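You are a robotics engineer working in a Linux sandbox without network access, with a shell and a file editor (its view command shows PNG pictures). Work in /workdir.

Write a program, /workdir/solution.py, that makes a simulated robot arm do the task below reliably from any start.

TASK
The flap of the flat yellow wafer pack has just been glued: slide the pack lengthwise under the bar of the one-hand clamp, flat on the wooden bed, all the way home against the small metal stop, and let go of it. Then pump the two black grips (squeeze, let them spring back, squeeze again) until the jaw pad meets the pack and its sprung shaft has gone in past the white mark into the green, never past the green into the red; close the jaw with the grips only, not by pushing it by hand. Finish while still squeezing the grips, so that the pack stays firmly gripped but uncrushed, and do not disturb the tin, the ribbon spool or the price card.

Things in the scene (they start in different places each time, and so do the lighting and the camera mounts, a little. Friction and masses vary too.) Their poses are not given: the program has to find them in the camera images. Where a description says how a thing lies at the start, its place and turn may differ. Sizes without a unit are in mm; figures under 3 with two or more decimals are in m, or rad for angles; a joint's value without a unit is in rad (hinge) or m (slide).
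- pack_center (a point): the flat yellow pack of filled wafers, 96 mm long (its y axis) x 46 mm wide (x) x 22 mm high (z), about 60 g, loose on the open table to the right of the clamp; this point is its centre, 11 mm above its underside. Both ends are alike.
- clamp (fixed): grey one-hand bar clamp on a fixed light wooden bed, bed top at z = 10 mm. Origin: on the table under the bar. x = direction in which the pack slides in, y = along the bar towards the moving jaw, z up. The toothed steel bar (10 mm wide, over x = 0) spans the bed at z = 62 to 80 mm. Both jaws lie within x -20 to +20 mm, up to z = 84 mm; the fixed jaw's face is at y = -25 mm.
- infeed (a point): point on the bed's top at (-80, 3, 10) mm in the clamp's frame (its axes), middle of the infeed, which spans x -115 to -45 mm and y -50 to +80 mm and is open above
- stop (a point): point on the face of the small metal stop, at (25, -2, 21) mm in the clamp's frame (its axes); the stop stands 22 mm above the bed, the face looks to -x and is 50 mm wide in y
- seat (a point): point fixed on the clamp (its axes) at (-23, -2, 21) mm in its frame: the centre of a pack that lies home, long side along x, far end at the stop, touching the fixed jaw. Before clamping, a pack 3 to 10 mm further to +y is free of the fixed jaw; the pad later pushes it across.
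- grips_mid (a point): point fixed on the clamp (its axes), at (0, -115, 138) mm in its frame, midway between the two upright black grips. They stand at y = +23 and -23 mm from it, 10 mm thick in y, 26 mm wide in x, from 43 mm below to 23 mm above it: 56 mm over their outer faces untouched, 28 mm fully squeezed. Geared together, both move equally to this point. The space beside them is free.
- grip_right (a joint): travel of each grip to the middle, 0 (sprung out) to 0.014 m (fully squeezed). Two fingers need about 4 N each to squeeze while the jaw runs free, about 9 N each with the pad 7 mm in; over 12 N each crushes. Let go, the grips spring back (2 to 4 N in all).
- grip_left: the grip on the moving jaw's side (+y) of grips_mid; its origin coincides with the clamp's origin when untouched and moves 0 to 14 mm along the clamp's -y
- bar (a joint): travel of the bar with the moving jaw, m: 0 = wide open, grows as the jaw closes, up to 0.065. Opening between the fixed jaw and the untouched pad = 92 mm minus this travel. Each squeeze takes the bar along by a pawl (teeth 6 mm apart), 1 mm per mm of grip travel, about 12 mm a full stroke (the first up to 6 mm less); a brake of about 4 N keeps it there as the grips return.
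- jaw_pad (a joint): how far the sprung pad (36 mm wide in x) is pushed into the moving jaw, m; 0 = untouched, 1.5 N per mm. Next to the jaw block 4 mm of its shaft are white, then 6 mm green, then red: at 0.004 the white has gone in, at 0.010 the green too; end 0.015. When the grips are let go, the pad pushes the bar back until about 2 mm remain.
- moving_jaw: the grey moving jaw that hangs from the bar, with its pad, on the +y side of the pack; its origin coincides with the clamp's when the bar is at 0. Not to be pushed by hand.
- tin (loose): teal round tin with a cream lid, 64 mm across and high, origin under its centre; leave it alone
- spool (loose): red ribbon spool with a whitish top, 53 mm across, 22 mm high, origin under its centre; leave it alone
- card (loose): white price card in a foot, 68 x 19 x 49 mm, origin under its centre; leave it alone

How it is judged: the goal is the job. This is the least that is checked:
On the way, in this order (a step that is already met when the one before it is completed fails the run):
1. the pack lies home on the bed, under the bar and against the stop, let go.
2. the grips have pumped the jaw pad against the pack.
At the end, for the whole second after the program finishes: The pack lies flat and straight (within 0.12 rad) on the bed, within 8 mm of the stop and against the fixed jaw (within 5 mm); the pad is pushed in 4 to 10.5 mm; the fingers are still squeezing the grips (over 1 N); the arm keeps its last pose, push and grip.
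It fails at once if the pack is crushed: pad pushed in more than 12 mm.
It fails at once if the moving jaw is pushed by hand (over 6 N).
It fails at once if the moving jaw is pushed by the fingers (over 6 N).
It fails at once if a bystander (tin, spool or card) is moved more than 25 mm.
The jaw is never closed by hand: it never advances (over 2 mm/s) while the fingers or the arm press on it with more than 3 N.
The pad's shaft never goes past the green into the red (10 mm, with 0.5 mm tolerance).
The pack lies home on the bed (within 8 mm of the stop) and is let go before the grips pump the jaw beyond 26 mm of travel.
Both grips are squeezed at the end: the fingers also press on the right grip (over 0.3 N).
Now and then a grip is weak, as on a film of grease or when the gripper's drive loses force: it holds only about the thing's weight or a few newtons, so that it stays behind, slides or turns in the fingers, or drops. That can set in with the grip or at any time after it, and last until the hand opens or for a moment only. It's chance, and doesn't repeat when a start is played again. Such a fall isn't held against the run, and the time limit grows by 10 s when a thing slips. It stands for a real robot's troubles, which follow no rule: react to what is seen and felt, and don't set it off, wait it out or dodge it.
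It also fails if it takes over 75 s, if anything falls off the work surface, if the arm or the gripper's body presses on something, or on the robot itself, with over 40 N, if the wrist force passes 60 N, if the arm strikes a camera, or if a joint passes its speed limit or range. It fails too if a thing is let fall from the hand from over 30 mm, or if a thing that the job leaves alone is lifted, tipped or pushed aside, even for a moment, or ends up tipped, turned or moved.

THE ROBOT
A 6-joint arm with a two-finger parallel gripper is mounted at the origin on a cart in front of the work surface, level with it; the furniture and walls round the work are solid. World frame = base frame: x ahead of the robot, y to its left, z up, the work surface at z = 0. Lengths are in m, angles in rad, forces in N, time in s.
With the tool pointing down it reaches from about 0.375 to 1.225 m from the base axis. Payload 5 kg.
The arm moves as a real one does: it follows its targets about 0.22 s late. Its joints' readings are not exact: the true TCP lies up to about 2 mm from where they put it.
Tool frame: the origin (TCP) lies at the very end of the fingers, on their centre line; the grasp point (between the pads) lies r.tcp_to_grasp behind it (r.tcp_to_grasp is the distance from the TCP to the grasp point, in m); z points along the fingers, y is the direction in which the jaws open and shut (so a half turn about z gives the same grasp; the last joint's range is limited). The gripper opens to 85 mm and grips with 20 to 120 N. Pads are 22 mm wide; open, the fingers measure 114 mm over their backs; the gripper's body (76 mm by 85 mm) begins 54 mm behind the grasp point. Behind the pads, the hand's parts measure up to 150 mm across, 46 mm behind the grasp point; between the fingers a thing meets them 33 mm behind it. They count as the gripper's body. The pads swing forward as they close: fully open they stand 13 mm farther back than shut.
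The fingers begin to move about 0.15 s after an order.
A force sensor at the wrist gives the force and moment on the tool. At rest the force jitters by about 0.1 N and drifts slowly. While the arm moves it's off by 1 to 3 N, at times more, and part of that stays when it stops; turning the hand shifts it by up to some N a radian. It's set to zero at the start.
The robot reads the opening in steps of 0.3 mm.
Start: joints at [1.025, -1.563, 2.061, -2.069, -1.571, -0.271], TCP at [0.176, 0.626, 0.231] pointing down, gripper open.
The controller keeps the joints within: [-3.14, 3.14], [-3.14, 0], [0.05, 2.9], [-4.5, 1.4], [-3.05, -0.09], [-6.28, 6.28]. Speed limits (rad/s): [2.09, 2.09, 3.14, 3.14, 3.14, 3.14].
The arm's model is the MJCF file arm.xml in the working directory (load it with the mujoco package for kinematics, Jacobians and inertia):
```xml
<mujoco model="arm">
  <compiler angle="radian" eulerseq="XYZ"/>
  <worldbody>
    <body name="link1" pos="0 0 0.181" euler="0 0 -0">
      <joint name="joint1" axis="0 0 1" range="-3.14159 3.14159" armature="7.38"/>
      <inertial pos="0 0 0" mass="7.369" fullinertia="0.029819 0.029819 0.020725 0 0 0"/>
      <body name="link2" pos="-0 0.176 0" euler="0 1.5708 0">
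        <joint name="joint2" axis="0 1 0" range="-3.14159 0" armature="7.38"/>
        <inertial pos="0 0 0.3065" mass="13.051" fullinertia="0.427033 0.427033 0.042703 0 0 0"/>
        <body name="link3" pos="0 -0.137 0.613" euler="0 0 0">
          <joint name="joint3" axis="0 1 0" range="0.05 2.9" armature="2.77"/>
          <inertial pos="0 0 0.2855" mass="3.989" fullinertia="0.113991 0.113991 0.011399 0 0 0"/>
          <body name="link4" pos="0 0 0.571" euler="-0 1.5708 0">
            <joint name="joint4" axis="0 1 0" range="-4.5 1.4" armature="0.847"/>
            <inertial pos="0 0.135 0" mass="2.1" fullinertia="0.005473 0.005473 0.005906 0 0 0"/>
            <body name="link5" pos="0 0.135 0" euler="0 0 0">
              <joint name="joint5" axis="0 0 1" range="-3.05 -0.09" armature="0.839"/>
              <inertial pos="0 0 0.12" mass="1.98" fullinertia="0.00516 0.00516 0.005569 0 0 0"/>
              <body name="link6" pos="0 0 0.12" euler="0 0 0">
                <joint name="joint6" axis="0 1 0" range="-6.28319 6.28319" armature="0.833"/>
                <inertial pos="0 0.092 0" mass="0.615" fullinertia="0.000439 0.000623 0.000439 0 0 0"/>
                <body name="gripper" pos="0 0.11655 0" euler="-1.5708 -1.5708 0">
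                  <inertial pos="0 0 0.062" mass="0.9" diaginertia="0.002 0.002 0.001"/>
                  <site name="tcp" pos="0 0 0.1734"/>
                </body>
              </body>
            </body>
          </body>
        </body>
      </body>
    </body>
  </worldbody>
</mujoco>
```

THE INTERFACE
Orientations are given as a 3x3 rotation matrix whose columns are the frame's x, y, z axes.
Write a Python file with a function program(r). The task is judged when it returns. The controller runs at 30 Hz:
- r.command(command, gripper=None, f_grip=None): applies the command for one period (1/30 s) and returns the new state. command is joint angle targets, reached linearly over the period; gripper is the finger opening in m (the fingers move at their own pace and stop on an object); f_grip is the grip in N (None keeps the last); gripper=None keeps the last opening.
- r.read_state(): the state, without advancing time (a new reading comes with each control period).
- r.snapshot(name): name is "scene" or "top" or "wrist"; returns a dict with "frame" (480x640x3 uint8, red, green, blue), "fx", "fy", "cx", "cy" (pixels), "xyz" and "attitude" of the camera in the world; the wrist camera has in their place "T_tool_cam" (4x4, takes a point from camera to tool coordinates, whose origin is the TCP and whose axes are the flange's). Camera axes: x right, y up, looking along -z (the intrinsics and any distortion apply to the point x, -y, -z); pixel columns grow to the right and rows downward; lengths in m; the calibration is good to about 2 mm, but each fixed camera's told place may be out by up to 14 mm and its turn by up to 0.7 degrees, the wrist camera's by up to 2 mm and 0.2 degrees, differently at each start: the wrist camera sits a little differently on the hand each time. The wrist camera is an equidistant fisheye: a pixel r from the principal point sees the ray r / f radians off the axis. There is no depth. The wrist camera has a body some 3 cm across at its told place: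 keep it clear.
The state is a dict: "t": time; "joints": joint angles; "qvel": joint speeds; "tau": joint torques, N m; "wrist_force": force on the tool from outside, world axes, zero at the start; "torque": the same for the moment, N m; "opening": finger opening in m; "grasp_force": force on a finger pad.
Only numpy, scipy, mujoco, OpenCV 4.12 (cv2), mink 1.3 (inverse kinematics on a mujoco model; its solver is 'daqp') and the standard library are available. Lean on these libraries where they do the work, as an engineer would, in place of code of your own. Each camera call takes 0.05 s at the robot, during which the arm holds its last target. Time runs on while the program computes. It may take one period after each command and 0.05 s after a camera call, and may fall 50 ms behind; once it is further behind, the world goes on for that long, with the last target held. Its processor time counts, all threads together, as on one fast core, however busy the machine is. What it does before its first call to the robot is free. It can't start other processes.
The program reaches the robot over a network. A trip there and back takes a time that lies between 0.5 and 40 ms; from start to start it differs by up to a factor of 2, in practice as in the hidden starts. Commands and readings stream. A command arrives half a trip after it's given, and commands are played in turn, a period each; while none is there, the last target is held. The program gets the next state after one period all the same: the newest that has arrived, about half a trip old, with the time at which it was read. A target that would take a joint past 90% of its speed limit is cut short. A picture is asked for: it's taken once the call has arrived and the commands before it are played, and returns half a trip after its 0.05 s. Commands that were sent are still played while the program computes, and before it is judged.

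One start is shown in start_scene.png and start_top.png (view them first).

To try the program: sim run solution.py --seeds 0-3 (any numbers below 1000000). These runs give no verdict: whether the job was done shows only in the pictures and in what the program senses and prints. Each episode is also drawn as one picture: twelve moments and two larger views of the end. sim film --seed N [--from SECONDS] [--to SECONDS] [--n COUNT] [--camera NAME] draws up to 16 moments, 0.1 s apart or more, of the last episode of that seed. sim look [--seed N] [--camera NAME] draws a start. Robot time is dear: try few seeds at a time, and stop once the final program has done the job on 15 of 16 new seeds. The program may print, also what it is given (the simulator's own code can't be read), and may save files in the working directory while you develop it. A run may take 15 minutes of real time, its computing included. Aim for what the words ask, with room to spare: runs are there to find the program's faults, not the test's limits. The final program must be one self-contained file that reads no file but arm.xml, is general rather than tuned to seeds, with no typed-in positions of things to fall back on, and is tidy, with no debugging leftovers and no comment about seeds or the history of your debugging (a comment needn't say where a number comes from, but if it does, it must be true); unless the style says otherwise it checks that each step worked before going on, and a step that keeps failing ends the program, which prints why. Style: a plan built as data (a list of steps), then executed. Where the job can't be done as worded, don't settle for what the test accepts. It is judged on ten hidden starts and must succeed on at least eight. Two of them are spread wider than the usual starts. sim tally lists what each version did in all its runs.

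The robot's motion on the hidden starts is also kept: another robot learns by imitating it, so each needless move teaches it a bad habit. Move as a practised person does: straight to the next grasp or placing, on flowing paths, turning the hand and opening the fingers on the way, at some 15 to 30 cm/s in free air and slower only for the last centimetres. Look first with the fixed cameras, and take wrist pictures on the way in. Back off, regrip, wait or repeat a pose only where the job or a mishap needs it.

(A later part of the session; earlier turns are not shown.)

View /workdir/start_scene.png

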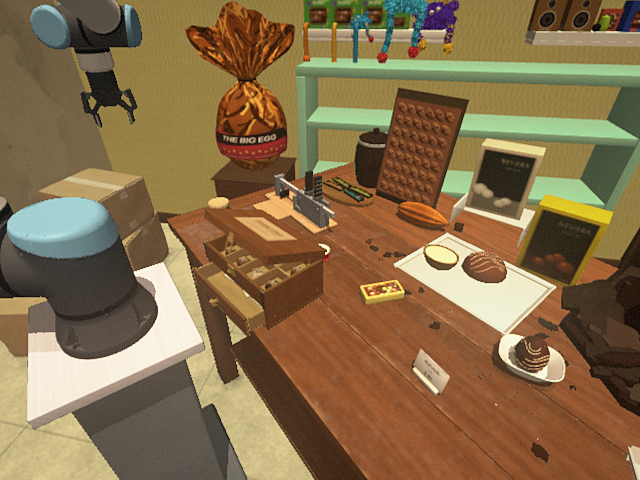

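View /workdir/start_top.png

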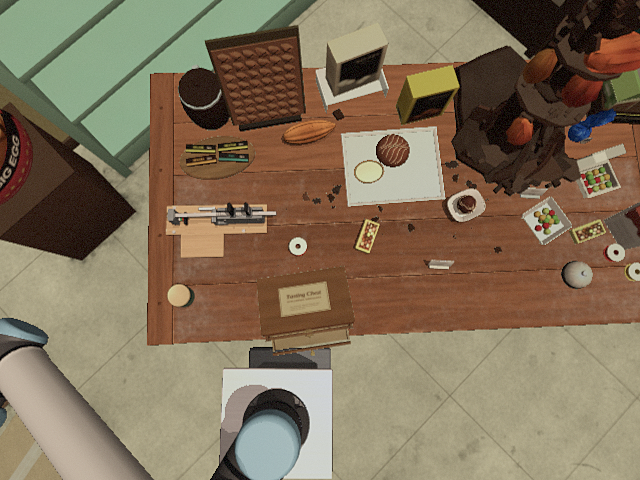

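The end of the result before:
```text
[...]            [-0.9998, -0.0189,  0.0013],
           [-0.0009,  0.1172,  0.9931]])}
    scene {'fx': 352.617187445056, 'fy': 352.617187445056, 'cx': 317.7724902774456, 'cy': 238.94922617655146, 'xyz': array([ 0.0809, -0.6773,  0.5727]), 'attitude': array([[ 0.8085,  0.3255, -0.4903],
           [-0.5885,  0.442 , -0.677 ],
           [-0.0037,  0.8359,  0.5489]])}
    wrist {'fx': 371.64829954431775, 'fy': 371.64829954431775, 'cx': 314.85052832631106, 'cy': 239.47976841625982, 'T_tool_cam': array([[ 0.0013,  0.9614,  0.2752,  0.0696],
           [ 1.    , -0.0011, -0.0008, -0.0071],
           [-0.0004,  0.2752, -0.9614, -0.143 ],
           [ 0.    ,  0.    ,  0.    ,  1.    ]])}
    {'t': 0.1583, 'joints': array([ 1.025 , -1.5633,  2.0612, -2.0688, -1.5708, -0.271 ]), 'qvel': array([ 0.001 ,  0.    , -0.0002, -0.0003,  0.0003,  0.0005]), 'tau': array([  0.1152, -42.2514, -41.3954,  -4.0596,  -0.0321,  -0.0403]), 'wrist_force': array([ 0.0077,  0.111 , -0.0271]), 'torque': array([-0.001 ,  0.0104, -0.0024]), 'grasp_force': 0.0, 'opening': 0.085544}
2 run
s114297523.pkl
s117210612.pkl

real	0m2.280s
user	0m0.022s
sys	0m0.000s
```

```bash
cd /workdir; cat > ortho.py <<'E'
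import pickle,cv2,numpy as np,glob
def proj(s,P):
    c=(P-s['xyz'])@s['attitude']
    return np.stack([s['cx']+s['fx']*c[...,0]/-c[...,2], s['cy']+s['fy']*-c[...,1]/-c[...,2]],-1)
out=[]
for f in ['data/s117210612.pkl','data/s114297523.pkl']:
    d=pickle.load(open(f,'rb'))
    X,Y=np.meshgrid(np.arange(0.85,0.2,-0.001),np.arange(0.5,-0.6,-0.001),indexing='ij')
    uv=proj(d['top'],np.stack([X,Y,0*X+0.01],-1)).astype(np.float32)
    im=cv2.remap(d['top']['frame'],uv[...,0],uv[...,1],cv2.INTER_CUBIC)[...,::-1].copy()
    for x in np.arange(0.3,0.85,.1): cv2.putText(im,f'-{x:.1f}',(0,int((0.85-x)*1000)+4),0,.5,(255,255,255))
    for y in np.arange(-.5,.5,.1): cv2.putText(im,f'|{y:.1f}',(int((0.5-y)*1000),12),0,.5,(255,255,255))
    out.append(im)
cv2.imwrite('m1.png',np.vstack(out))
cv2.imwrite('m2.png',cv2.resize(d['scene']['frame'][150:350,170:450,::-1],None,fx=4.5,fy=4.5,interpolation=cv2.INTER_CUBIC))
E
python ortho.py
python -c "
import mujoco,numpy as np
m=mujoco.MjModel.from_xml_path('arm.xml');d=mujoco.MjData(m);d.qpos[:]=[1.025, -1.563, 2.061, -2.069, -1.571, -0.271];mujoco.mj_forward(m,d);print(d.site_xpos,d.site_xmat.reshape(3,3).round(3))"
```

View /workdir/m1.png

View /workdir/m2.png

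```text
[[0.17653766 0.62575664 0.23130384]] [[ 0.271  0.962  0.   ]
 [ 0.962 -0.271  0.   ]
 [ 0.     0.    -1.   ]]
```

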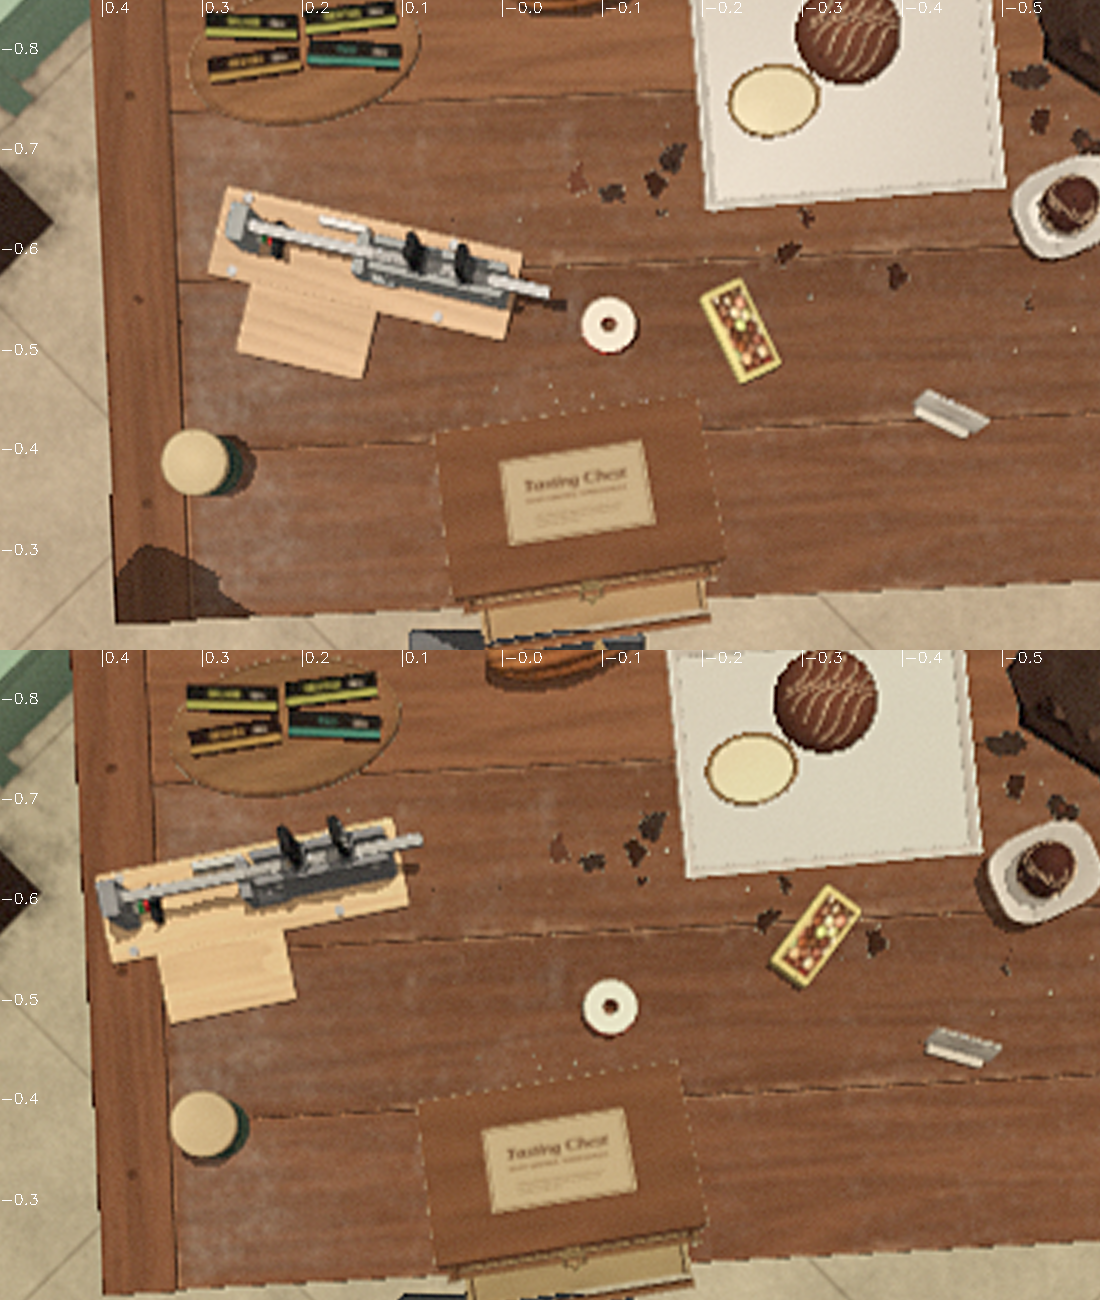

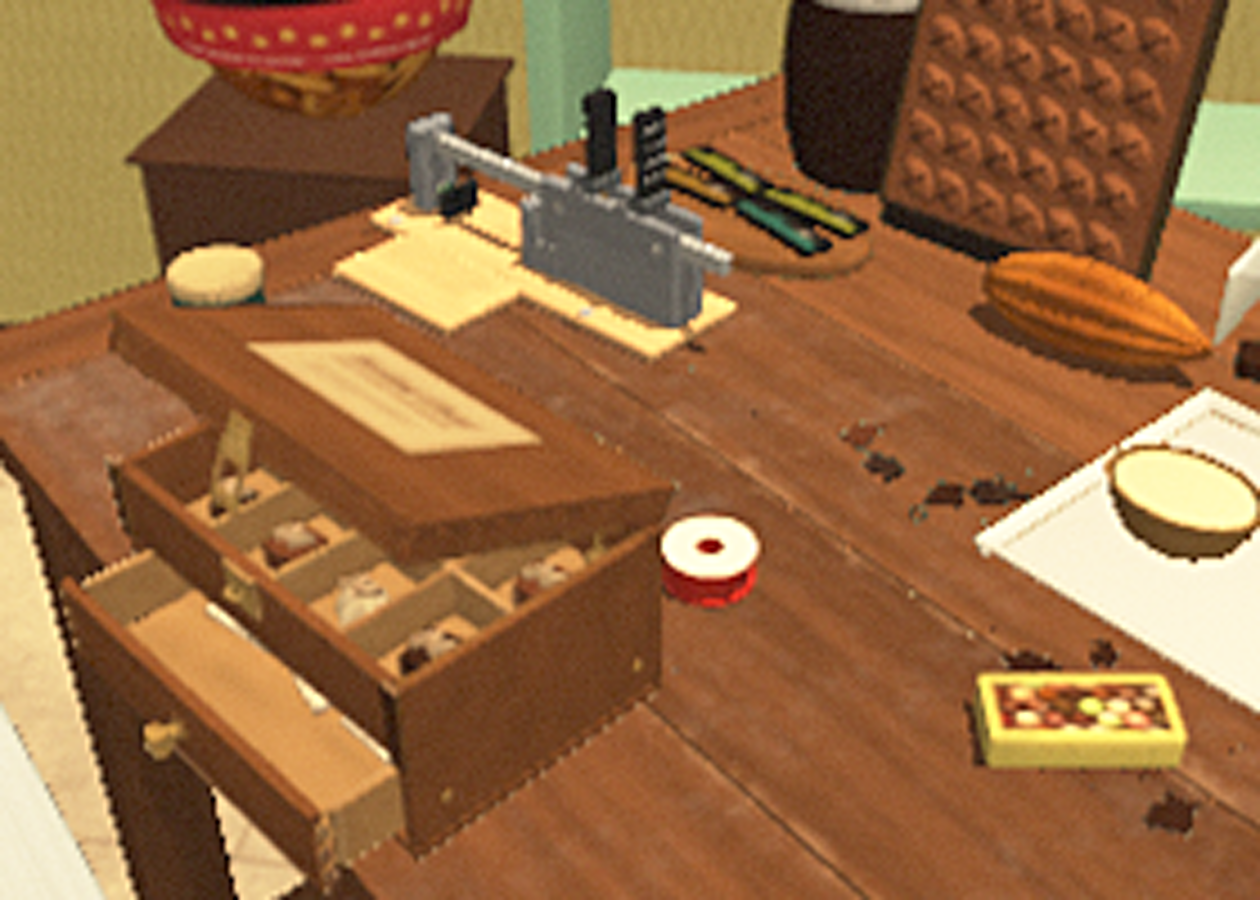

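```bash
cd /workdir; cat > survey.py <<'E'
import pickle, numpy as np, mujoco, mink
from scipy.spatial.transform import Rotation as Ro
m=mujoco.MjModel.from_xml_path('arm.xml'); cfg=mink.Configuration(m)
task=mink.FrameTask('tcp','site',1.,1.)
def ik(p):
    R=Ro.from_euler('z',p[3]).as_matrix()@np.diag([1.,-1,-1])
    task.set_target(mink.SE3.from_rotation_and_translation(mink.SO3.from_matrix(R),p[:3]))
    for _ in range(3): cfg.integrate_inplace(mink.solve_ik(cfg,[task],1.,'daqp',1e-9),1.)
    return cfg.q.copy()
def program(r):
    s=r.read_state(); cfg.update(s['joints']); cur=np.array([.1765,.6258,.2313,np.arctan2(.962,.271)])
    log=[];pics=[]
    def snap():
        a=r.read_state(); p=r.snapshot('wrist'); p['before']=a; p['after']=r.read_state(); pics.append(p)
    def go(p,T,shots=()):
        nonlocal cur
        p=np.array(p); n=int(T*30)
        for i in range(1,n+1):
            u=i/n; u=u*u*(3-2*u)
            log.append(dict(r.command(ik(cur+(p-cur)*u),gripper=.064),cmd=cur+(p-cur)*u))
            if i in shots: snap()
        cur=p
        for i in range(18): log.append(dict(r.command(ik(cur)),cmd=cur))
        snap()
    go([.47,.17,.2,-.22],2.5,(55,))
    go([.47,.19,.07,-.22],1)
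    go([.55,.05,.2,-.22],1.5) if 0 else go([.47,.17,.2,-.22],1)
    go([.56,.04,.19,-.22],1)
    go([.49,-.25,.2,.4],2,(22,30,38))
    go([.49,-.25,.07,.4],1,(15,))
    pickle.dump((log,pics),open('data/survey.pkl','wb'))
E
sim run survey.py --seeds 0; python -c "
import pickle,cv2,numpy as np
log,pics=pickle.load(open('data/survey.pkl','rb'))
for p in pics: print(p['before']['t'],p['after']['t'],[l['t'] for l in log if l['t']>p['before']['t']][:3])
im=[p['frame'][...,::-1] for p in pics]
cv2.imwrite('m1.png',np.vstack([np.hstack([im[1],im[2]]),np.hstack([im[4],im[6]]),np.hstack([im[8],im[10]])]))
"
```

View /workdir/m1.png

```text
seed 0: ran (13.98 s)
  peaks (forces smoothed over 0.04 s; joint_speed as a share of its limit): {'wrist_N': 1.14, 'joint_speed': 0.32}
seed 0 drawn, picture: /workdir/pics/film_3_0.png
1 run
1.8333 1.8833 [1.9167, 1.95, 1.9833]
3.15 3.2083 [3.2417, 3.275, 3.3083]
4.8083 4.8583 [4.8917, 4.925, 4.9583]
6.4583 6.5167 [6.55, 6.5833, 6.6167]
8.1167 8.1667 [8.2, 8.2333, 8.2667]
8.9 8.95 [8.9833, 9.0167, 9.05]
9.2167 9.275 [9.3083, 9.3417, 9.375]
9.5417 9.5917 [9.625, 9.6583, 9.6917]
10.925 10.975 [11.0083, 11.0417, 11.075]
11.475 11.5333 [11.5667, 11.6, 11.6333]
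12.6333 12.6833 []
```

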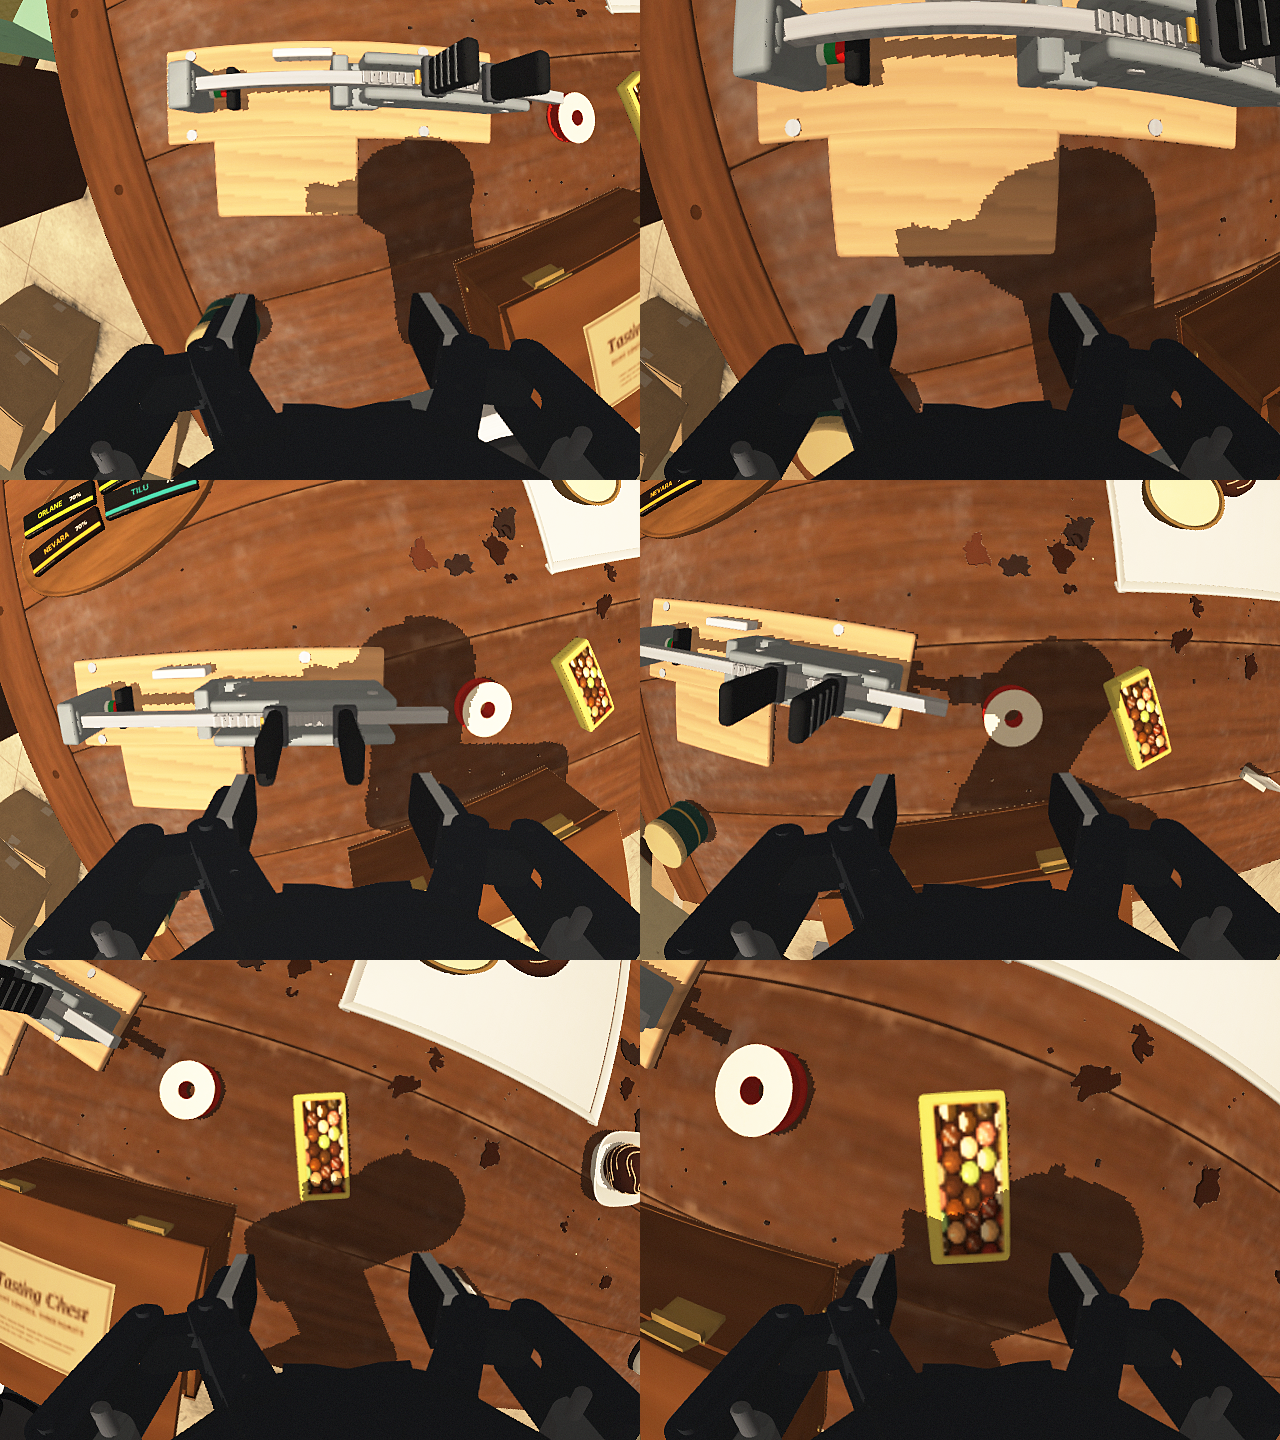

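```bash
cd /workdir; cat > lib0.py <<'E'
import pickle,cv2,numpy as np,mujoco
np.set_printoptions(precision=4,suppress=True,linewidth=160)
m=mujoco.MjModel.from_xml_path('arm.xml');d=mujoco.MjData(m)
def fk(q):
    d.qpos[:]=q;mujoco.mj_kinematics(m,d);T=np.eye(4);T[:3,:3]=d.site_xmat.reshape(3,3);T[:3,3]=d.site_xpos[0];return T
def cam(p): return fk(p['before']['joints'])@p['T_tool_cam']
def proj(p,P):
    T=cam(p);c=(P-T[:3,3])@T[:3,:3]*[1,-1,-1];r=np.hypot(c[...,0],c[...,1]);k=np.arctan2(r,c[...,2])/r
    return np.stack([p['cx']+p['fx']*k*c[...,0],p['cy']+p['fy']*k*c[...,1]],-1)
def ray(p,u,v):
    a=np.array([u-p['cx'],v-p['cy']])/p['fx'];t=np.linalg.norm(a);T=cam(p)
    return T[:3,3],T[:3,:3]@(np.r_[a/t*np.sin(t),np.cos(t)]*[1,-1,-1])
def tri(*rs):
    A=[np.eye(3)-np.outer(v,v) for o,v in rs];return np.linalg.solve(sum(A),sum(a@o for a,(o,v) in zip(A,rs)))
log,pics=pickle.load(open('data/survey.pkl','rb'))
E
cat > t.py <<'E'
from lib0 import *
def hit(p,u,v,z): o,w=ray(p,u,v);return o+w*(z-o[2])/w[2]
a=hit(pics[2],838-640,256,.01);b=hit(pics[2],1055-640,254,.01);print(a,b,np.linalg.norm(a-b))
ey=(a-b)/np.linalg.norm(a-b);ex=np.cross(ey,[0,0,1]);o=(a+b)/2+.115*ex-.015*ey;print(o,np.arctan2(ex[1],ex[0]))
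X,Y=np.meshgrid(np.arange(.07,-.13,-.0003),np.arange(.15,-.22,-.0003),indexing='ij')
out=[]
for i in (1,2,4):
    uv=proj(pics[i],o+X[...,None]*ex+Y[...,None]*ey).astype(np.float32)
    im=cv2.remap(pics[i]['frame'],uv[...,0],uv[...,1],cv2.INTER_LINEAR)[...,::-1].copy()
    for x in (45,-45,-115): cv2.line(im,(0,int((70-x)/.3)),(2000,int((70-x)/.3)),(255,0,0))
    for y in (125,80,-50,-25,-180): cv2.line(im,(int((150-y)/.3),0),(int((150-y)/.3),2000),(255,0,0))
    out.append(im)
cv2.imwrite('m1.png',np.vstack(out))
ch=[]
for i in (1,2,4,10):
    f=pics[i]['frame'].astype(np.float32)+2
    ch.append(np.clip((f[...,1]/f[...,0]-.3)*300,0,255))
cv2.imwrite('m2.png',np.vstack([np.hstack(ch[:2]),np.hstack(ch[2:])]))
print('chest',tri(ray(pics[1],455,264),ray(pics[2],1176-640,317)),tri(ray(pics[8],235,1205-960),ray(pics[10],837-640,1267-960)))
s=pickle.load(open('data/s114297523.pkl','rb'))
def r2(s,u,v): w=s['attitude']@[(u-s['cx'])/s['fx'],-(v-s['cy'])/s['fx'],-1];return s['xyz'],w/np.linalg.norm(w)
def r3(x,y): w=np.array([.85-(y-650)/1e3,.5-x/1e3,.01])-s['top']['xyz'];return s['top']['xyz'],w/np.linalg.norm(w)
print(tri(r2(s['scene'],170+672/4.5,150+487/4.5),r3(678,1062)),tri(r2(s['scene'],170+410/4.5,150+528/4.5),r3(703,1222)),tri(r2(s['scene'],170+118/4.5,150+310/4.5),r3(435,1265)))
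E
python t.py
```

View /workdir/m1.png

View /workdir/m2.png

```text
[0.4878 0.2645 0.01  ] [0.4611 0.1385 0.01  ] 0.12874207006337268
[0.5839 0.163  0.01  ] -0.20843972534051758
chest [0.3869 0.0482 0.0012] [ 0.4294 -0.1872  0.0116]
[ 0.4356 -0.1764  0.1182] [ 0.2895 -0.1941  0.1717] [0.253  0.0429 0.1773]
[ WARN:0@0.335] global loadsave.cpp:1063 imwrite_ Unsupported depth image for selected encoder is fallbacked to CV_8U.
```

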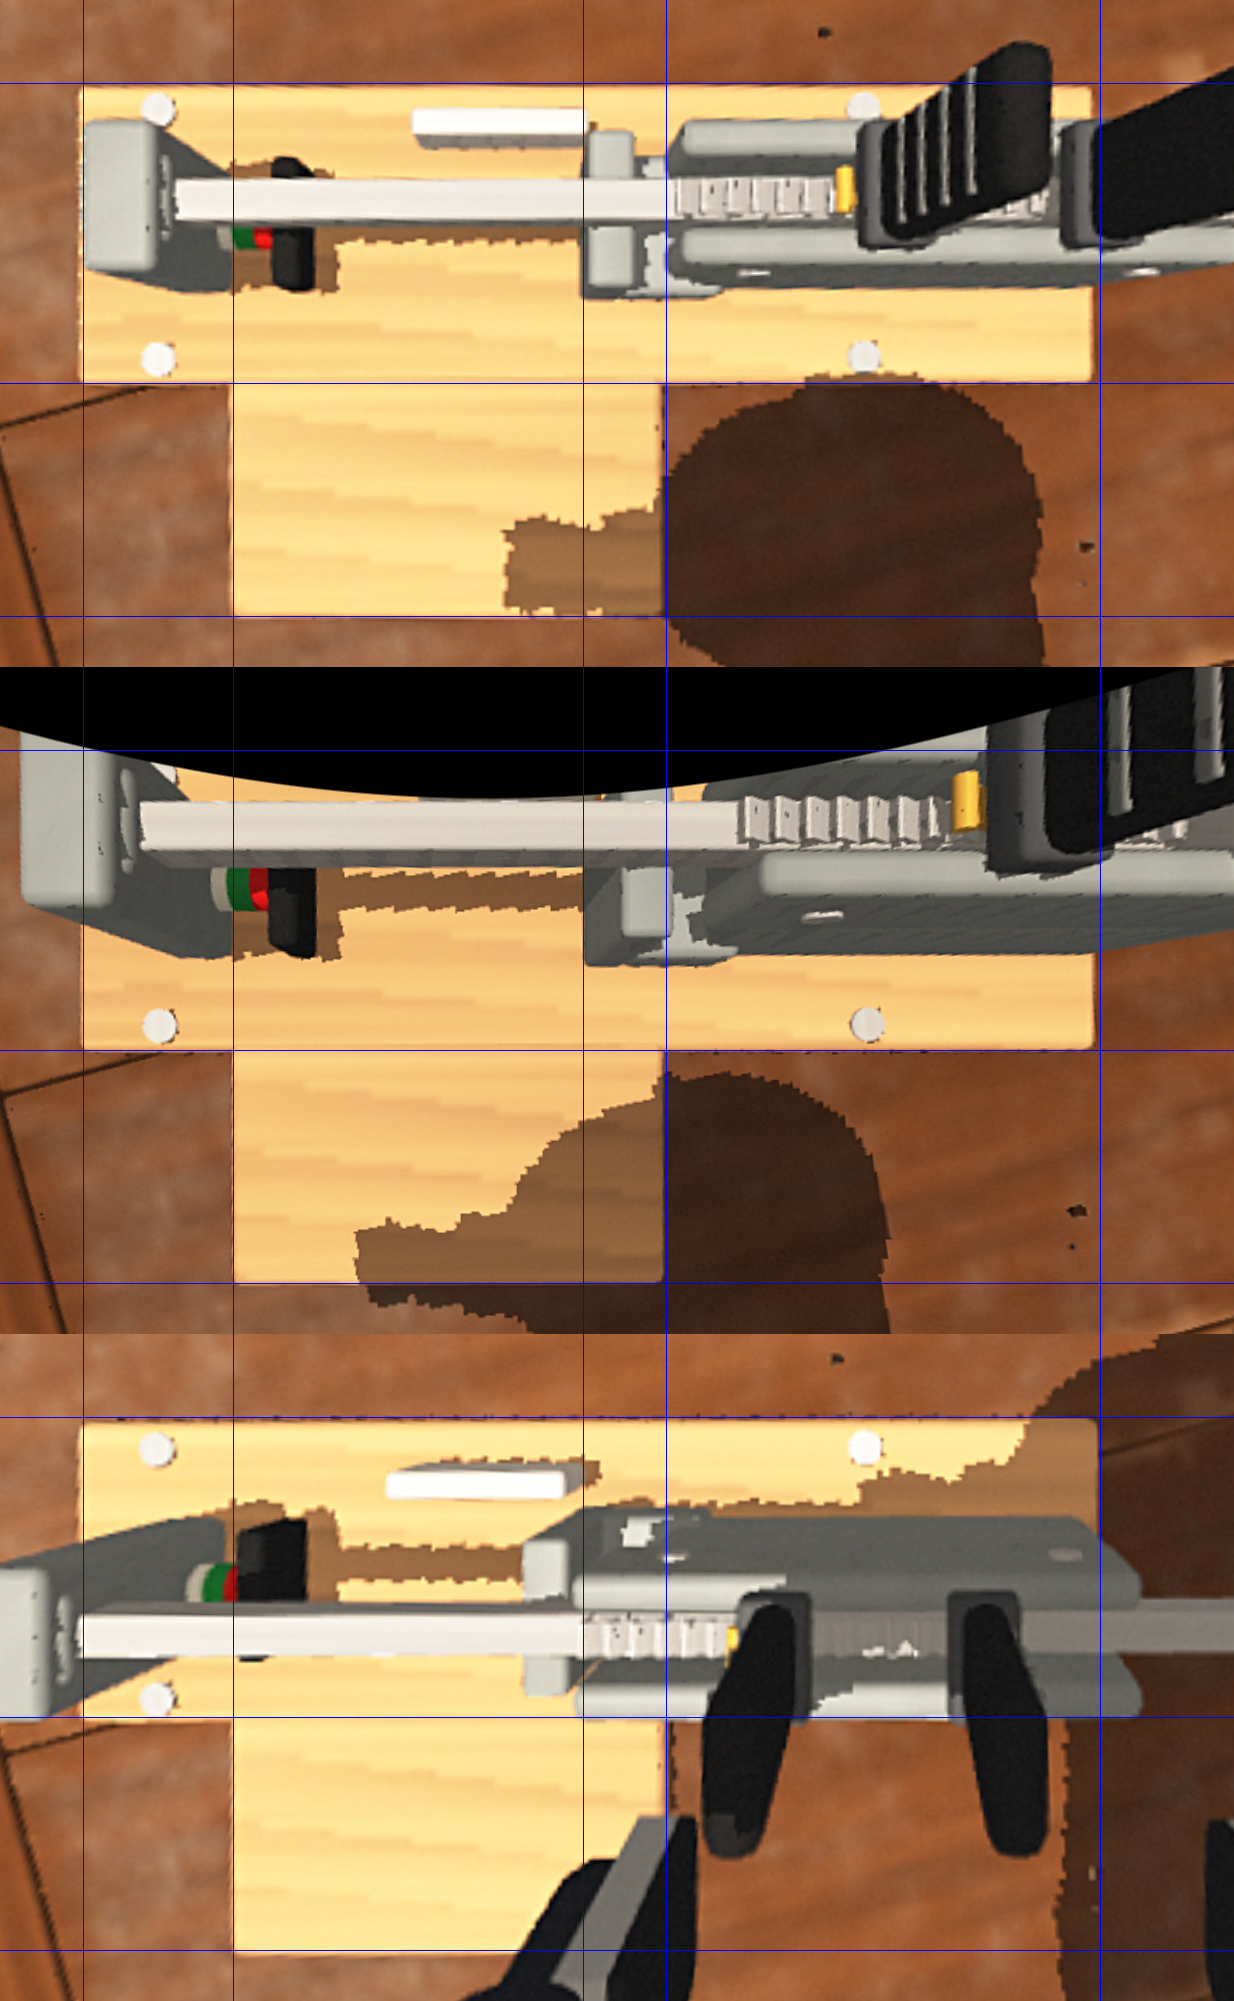

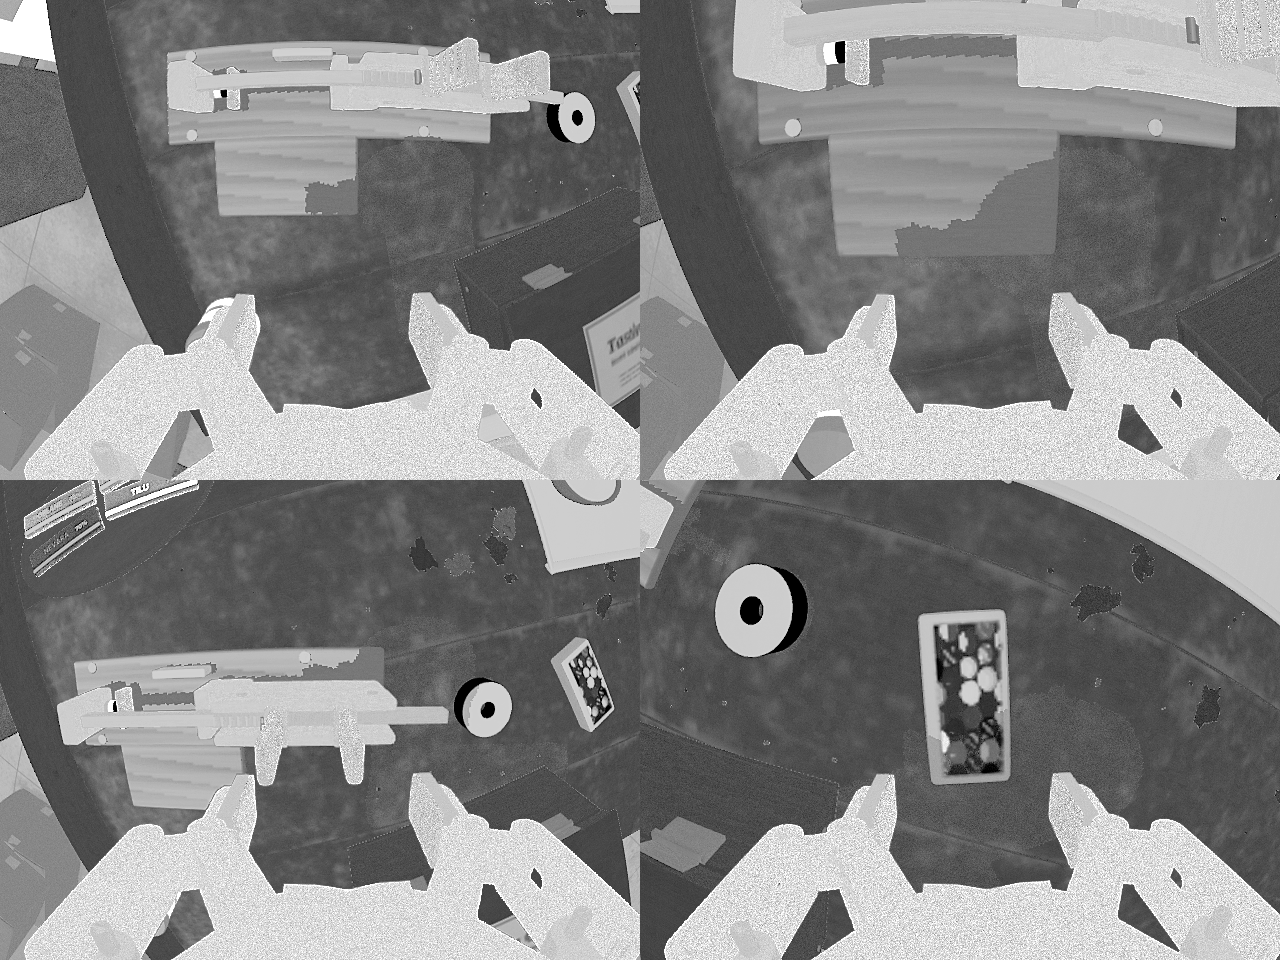

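```bash
cd /workdir; mkdir -p looks; for s in $(seq 0 59); do f=$(sim look --seed $s --camera top | awk '{print $2}'); cp $f looks/$s.png; done
cat > t.py <<'E'
import cv2,numpy as np,pickle
ref=cv2.imread('looks/0.png'); s=pickle.load(open('data/s117210612.pkl','rb'))['top']
def proj(s,P):
    c=(P-s['xyz'])@s['attitude']
    return np.stack([s['cx']+s['fx']*c[...,0]/-c[...,2], s['cy']+s['fy']*-c[...,1]/-c[...,2]],-1)
sift=cv2.SIFT_create();mask=np.zeros((480,640),np.uint8);mask[120:340,150:640]=255
k0,d0=sift.detectAndCompute(ref,mask)
X,Y=np.meshgrid(np.arange(0.75,0.3,-0.001),np.arange(0.45,-0.55,-0.001),indexing='ij')
uv=proj(s,np.stack([X,Y,0*X+0.02],-1)).astype(np.float32)
O=[]
for i in range(60):
    im=cv2.imread(f'looks/{i}.png');k,d=sift.detectAndCompute(im,None)
    mm=[a for a,b in cv2.BFMatcher().knnMatch(d0,d,2) if a.distance<.7*b.distance]
    H,_=cv2.findHomography(np.float32([k0[a.queryIdx].pt for a in mm]),np.float32([k[a.trainIdx].pt for a in mm]),cv2.RANSAC,1.)
    w=cv2.perspectiveTransform(uv,H);O.append(cv2.remap(im,w[...,0],w[...,1],cv2.INTER_LINEAR))
T=[cv2.putText(cv2.resize(o,None,fx=.32,fy=.32,interpolation=cv2.INTER_AREA),str(i),(290,135),0,.5,(255,255,255)) for i,o in enumerate(O)]
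cv2.imwrite('m1.png',np.vstack([np.hstack(T[i:i+5]) for i in range(0,60,5)]))
M=np.max(O,0);cv2.line(M,(450-48,750-387),(450+187,750-430),(255,0,0));cv2.imwrite('m2.png',M)
E
python t.py
```

View /workdir/m1.png

View /workdir/m2.png

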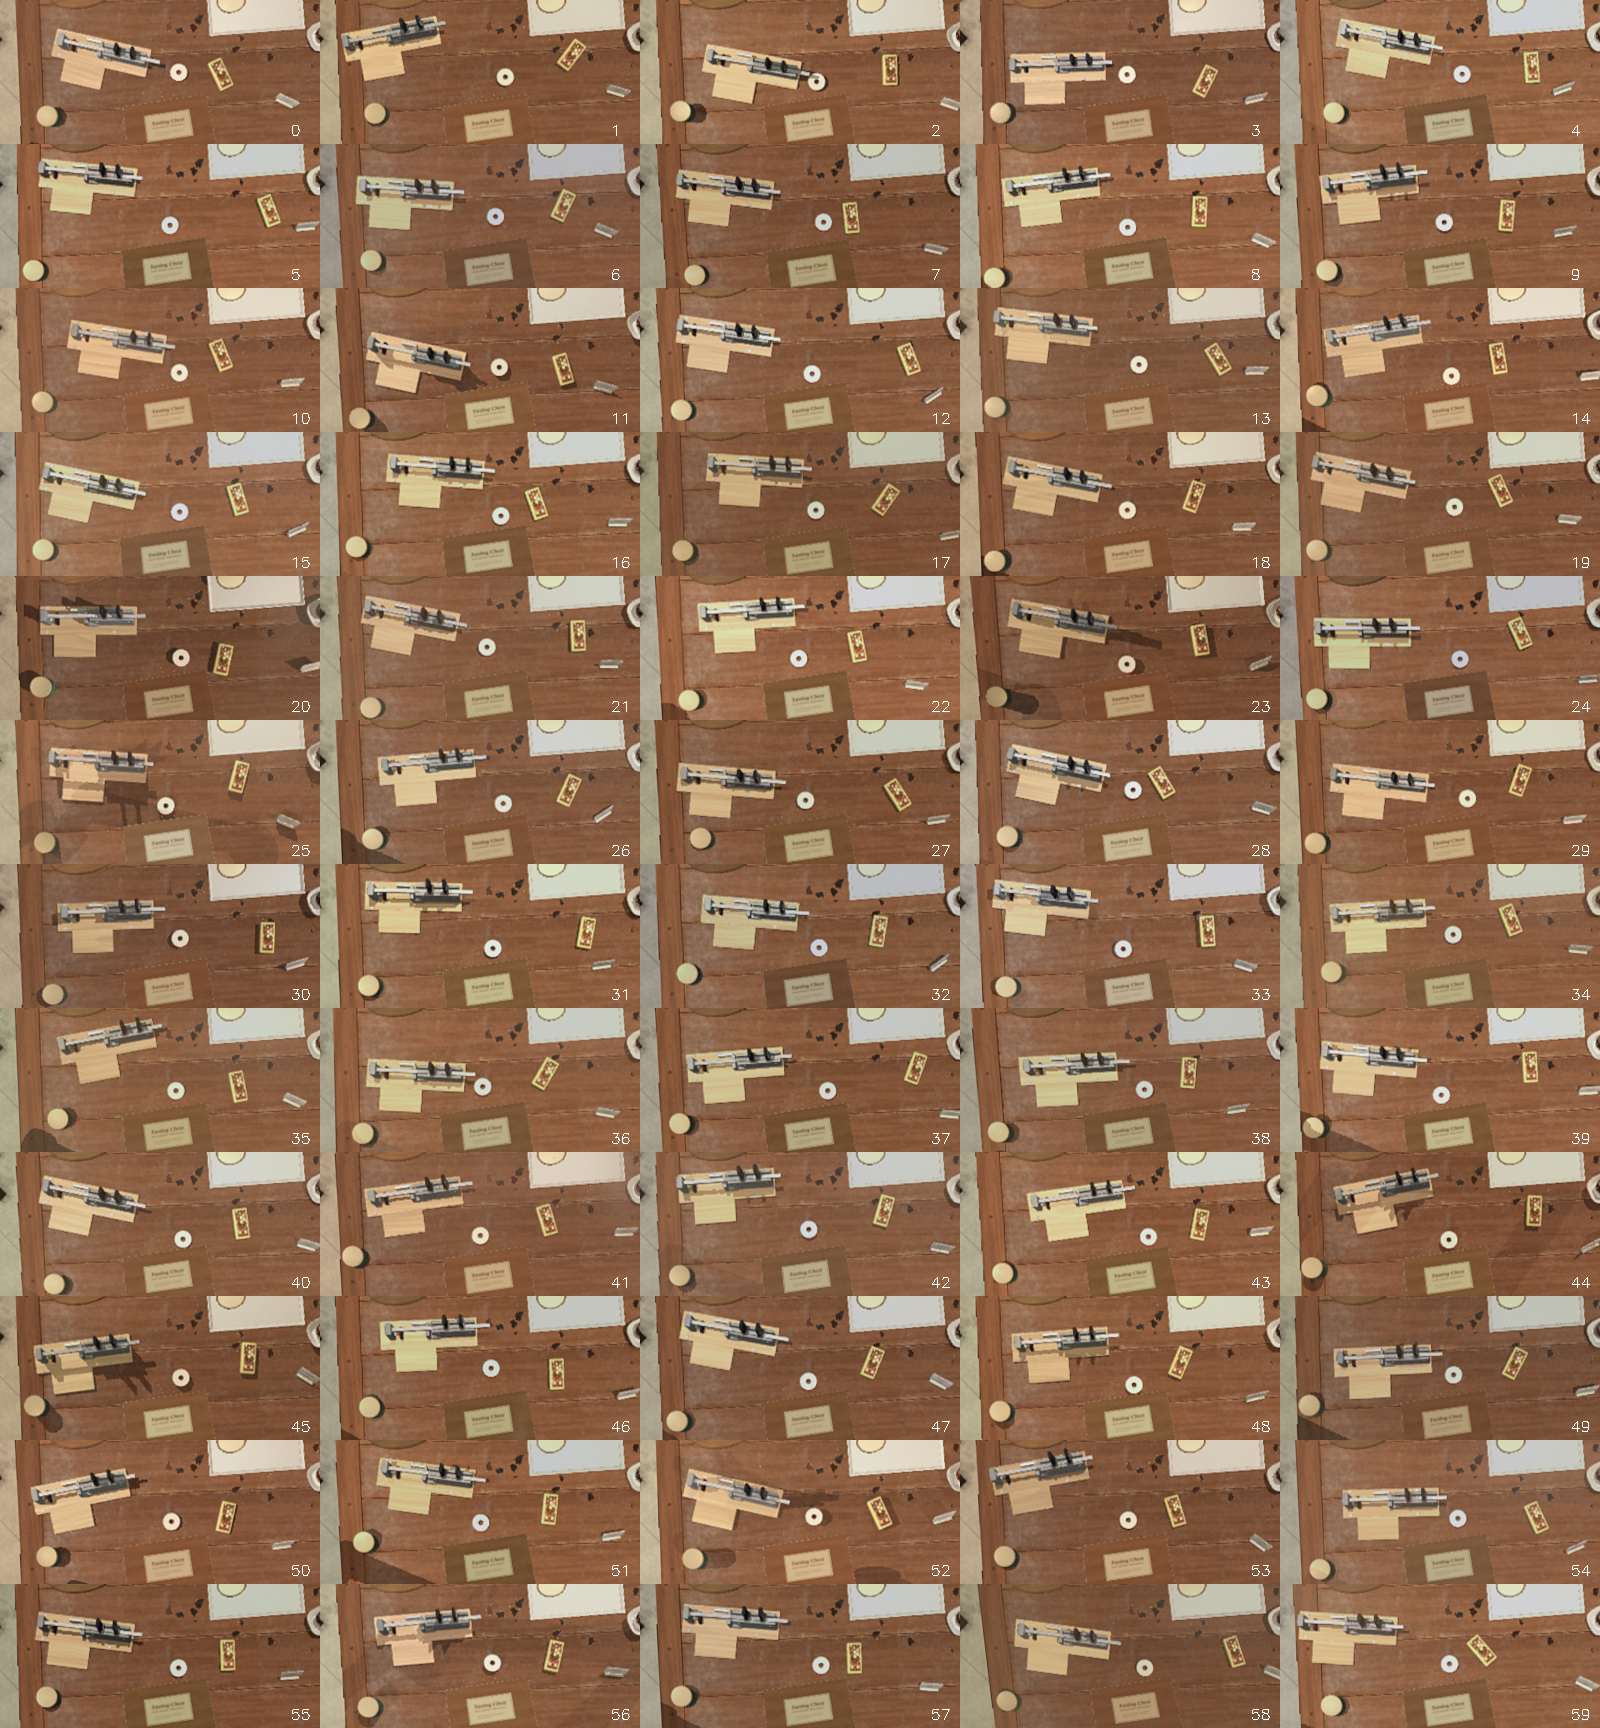

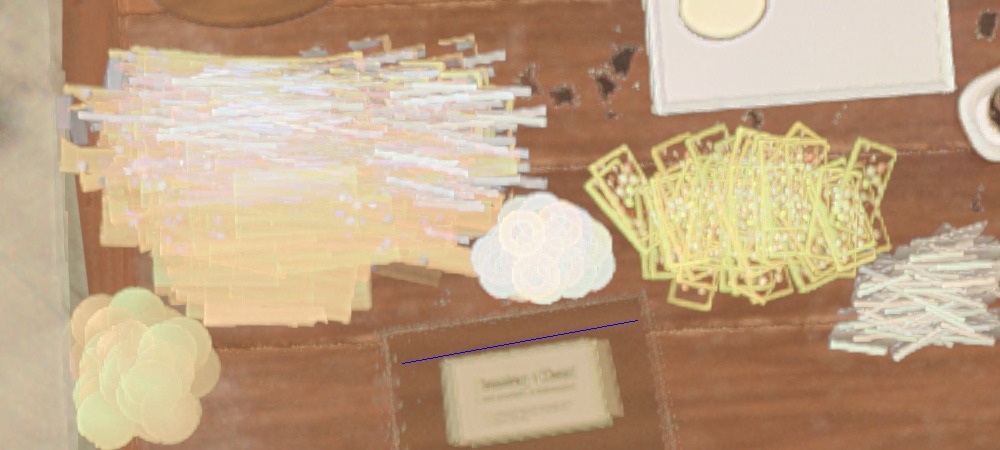

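```bash
cd /workdir; cat > plot.py <<'E'
import cv2,numpy as np
def plot(panels,name='m1.png',W=1400,H=260):
    out=[]
    for title,x,ys in panels:
        im=np.full((H,W,3),255,np.uint8);x=np.array(x);ys=np.array(ys,float).reshape(len(x),-1)
        lo,hi=ys.min(),ys.max()+1e-9;X=lambda v:60+(v-x.min())/np.ptp(x)*(W-70);Y=lambda v:H-20-(v-lo)/(hi-lo)*(H-35)
        def ticks(a,b,n):
            s=10**np.floor(np.log10((b-a)/n));s*=[k for k in (1,2,5,10) if k*s>=(b-a)/n][0];return np.arange(np.ceil(a/s)*s,b,s)
        for v in ticks(lo,hi,10): cv2.line(im,(60,int(Y(v))),(W,int(Y(v))),(220,)*3);cv2.putText(im,f'{round(v,6):g}',(2,int(Y(v))+4),0,.4,0)
        for v in ticks(x.min(),x.max(),30): cv2.line(im,(int(X(v)),0),(int(X(v)),H-20),(220,)*3);cv2.putText(im,f'{round(v,6):g}',(int(X(v))-8,H-5),0,.4,0)
        for y,c in zip(ys.T,[(0,0,220),(0,150,0),(220,0,0),(0,0,0),(200,0,200),(0,160,220)]): cv2.polylines(im,[np.int32(np.c_[X(x),Y(y)])],False,c,1,cv2.LINE_AA)
        cv2.putText(im,title,(70,14),0,.5,0);out.append(im)
    cv2.imwrite(name,np.vstack(out))
E
cat > t.py <<'E'
from lib0 import *
from plot import plot
t=np.array([l['t'] for l in log]);P=np.array([fk(l['joints'])[:3,3] for l in log]);C=np.array([l['cmd'][:3] for l in log])
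plot([('qvel',t,[l['qvel'] for l in log]),('F',t,[l['wrist_force'] for l in log]),('err mm',t,np.clip((P-C)*1e3,-5,5)),('y',t,np.c_[P[:,1],C[:,1]])])
for i in (4,5,6,7,8,9,10):
    p=pics[i];L=np.log(p['frame']+8.);y=3*L[...,1]-2*L[...,0]-L[...,2];y[:100]=0
    c=max(cv2.findContours(np.uint8(y>.45),0,1)[0],key=lambda c:cv2.contourArea(cv2.convexHull(c)))[:,0]
    b,a=p['before']['joints'],p['after']['joints'];o=[]
    for k in (0,.5,1):
        q=dict(p,before={'joints':b+(a-b)*k});pts=[]
        for u,v in c: O,w=ray(q,u,v);pts.append((O+w*(.022-O[2])/w[2])[:2])
        pts=np.array(pts);o.append((pts[:,0].min(),pts[:,1].min()))
    print(i,np.ravel(o))
E
python t.py
```

View /workdir/m1.png

```text
4 [ 0.4644 -0.2751  0.4644 -0.2751  0.4644 -0.2751]
5 [ 0.4639 -0.2769  0.4649 -0.2818  0.4659 -0.2867]
6 [ 0.4634 -0.2768  0.4642 -0.2832  0.4649 -0.2896]
7 [ 0.4634 -0.2772  0.4634 -0.2826  0.4634 -0.2879]
8 [ 0.4619 -0.2789  0.4619 -0.2789  0.4618 -0.2789]
9 [ 0.4616 -0.279   0.4631 -0.2781  0.4645 -0.2771]
10 [ 0.4615 -0.2789  0.4615 -0.2789  0.4615 -0.2789]
```

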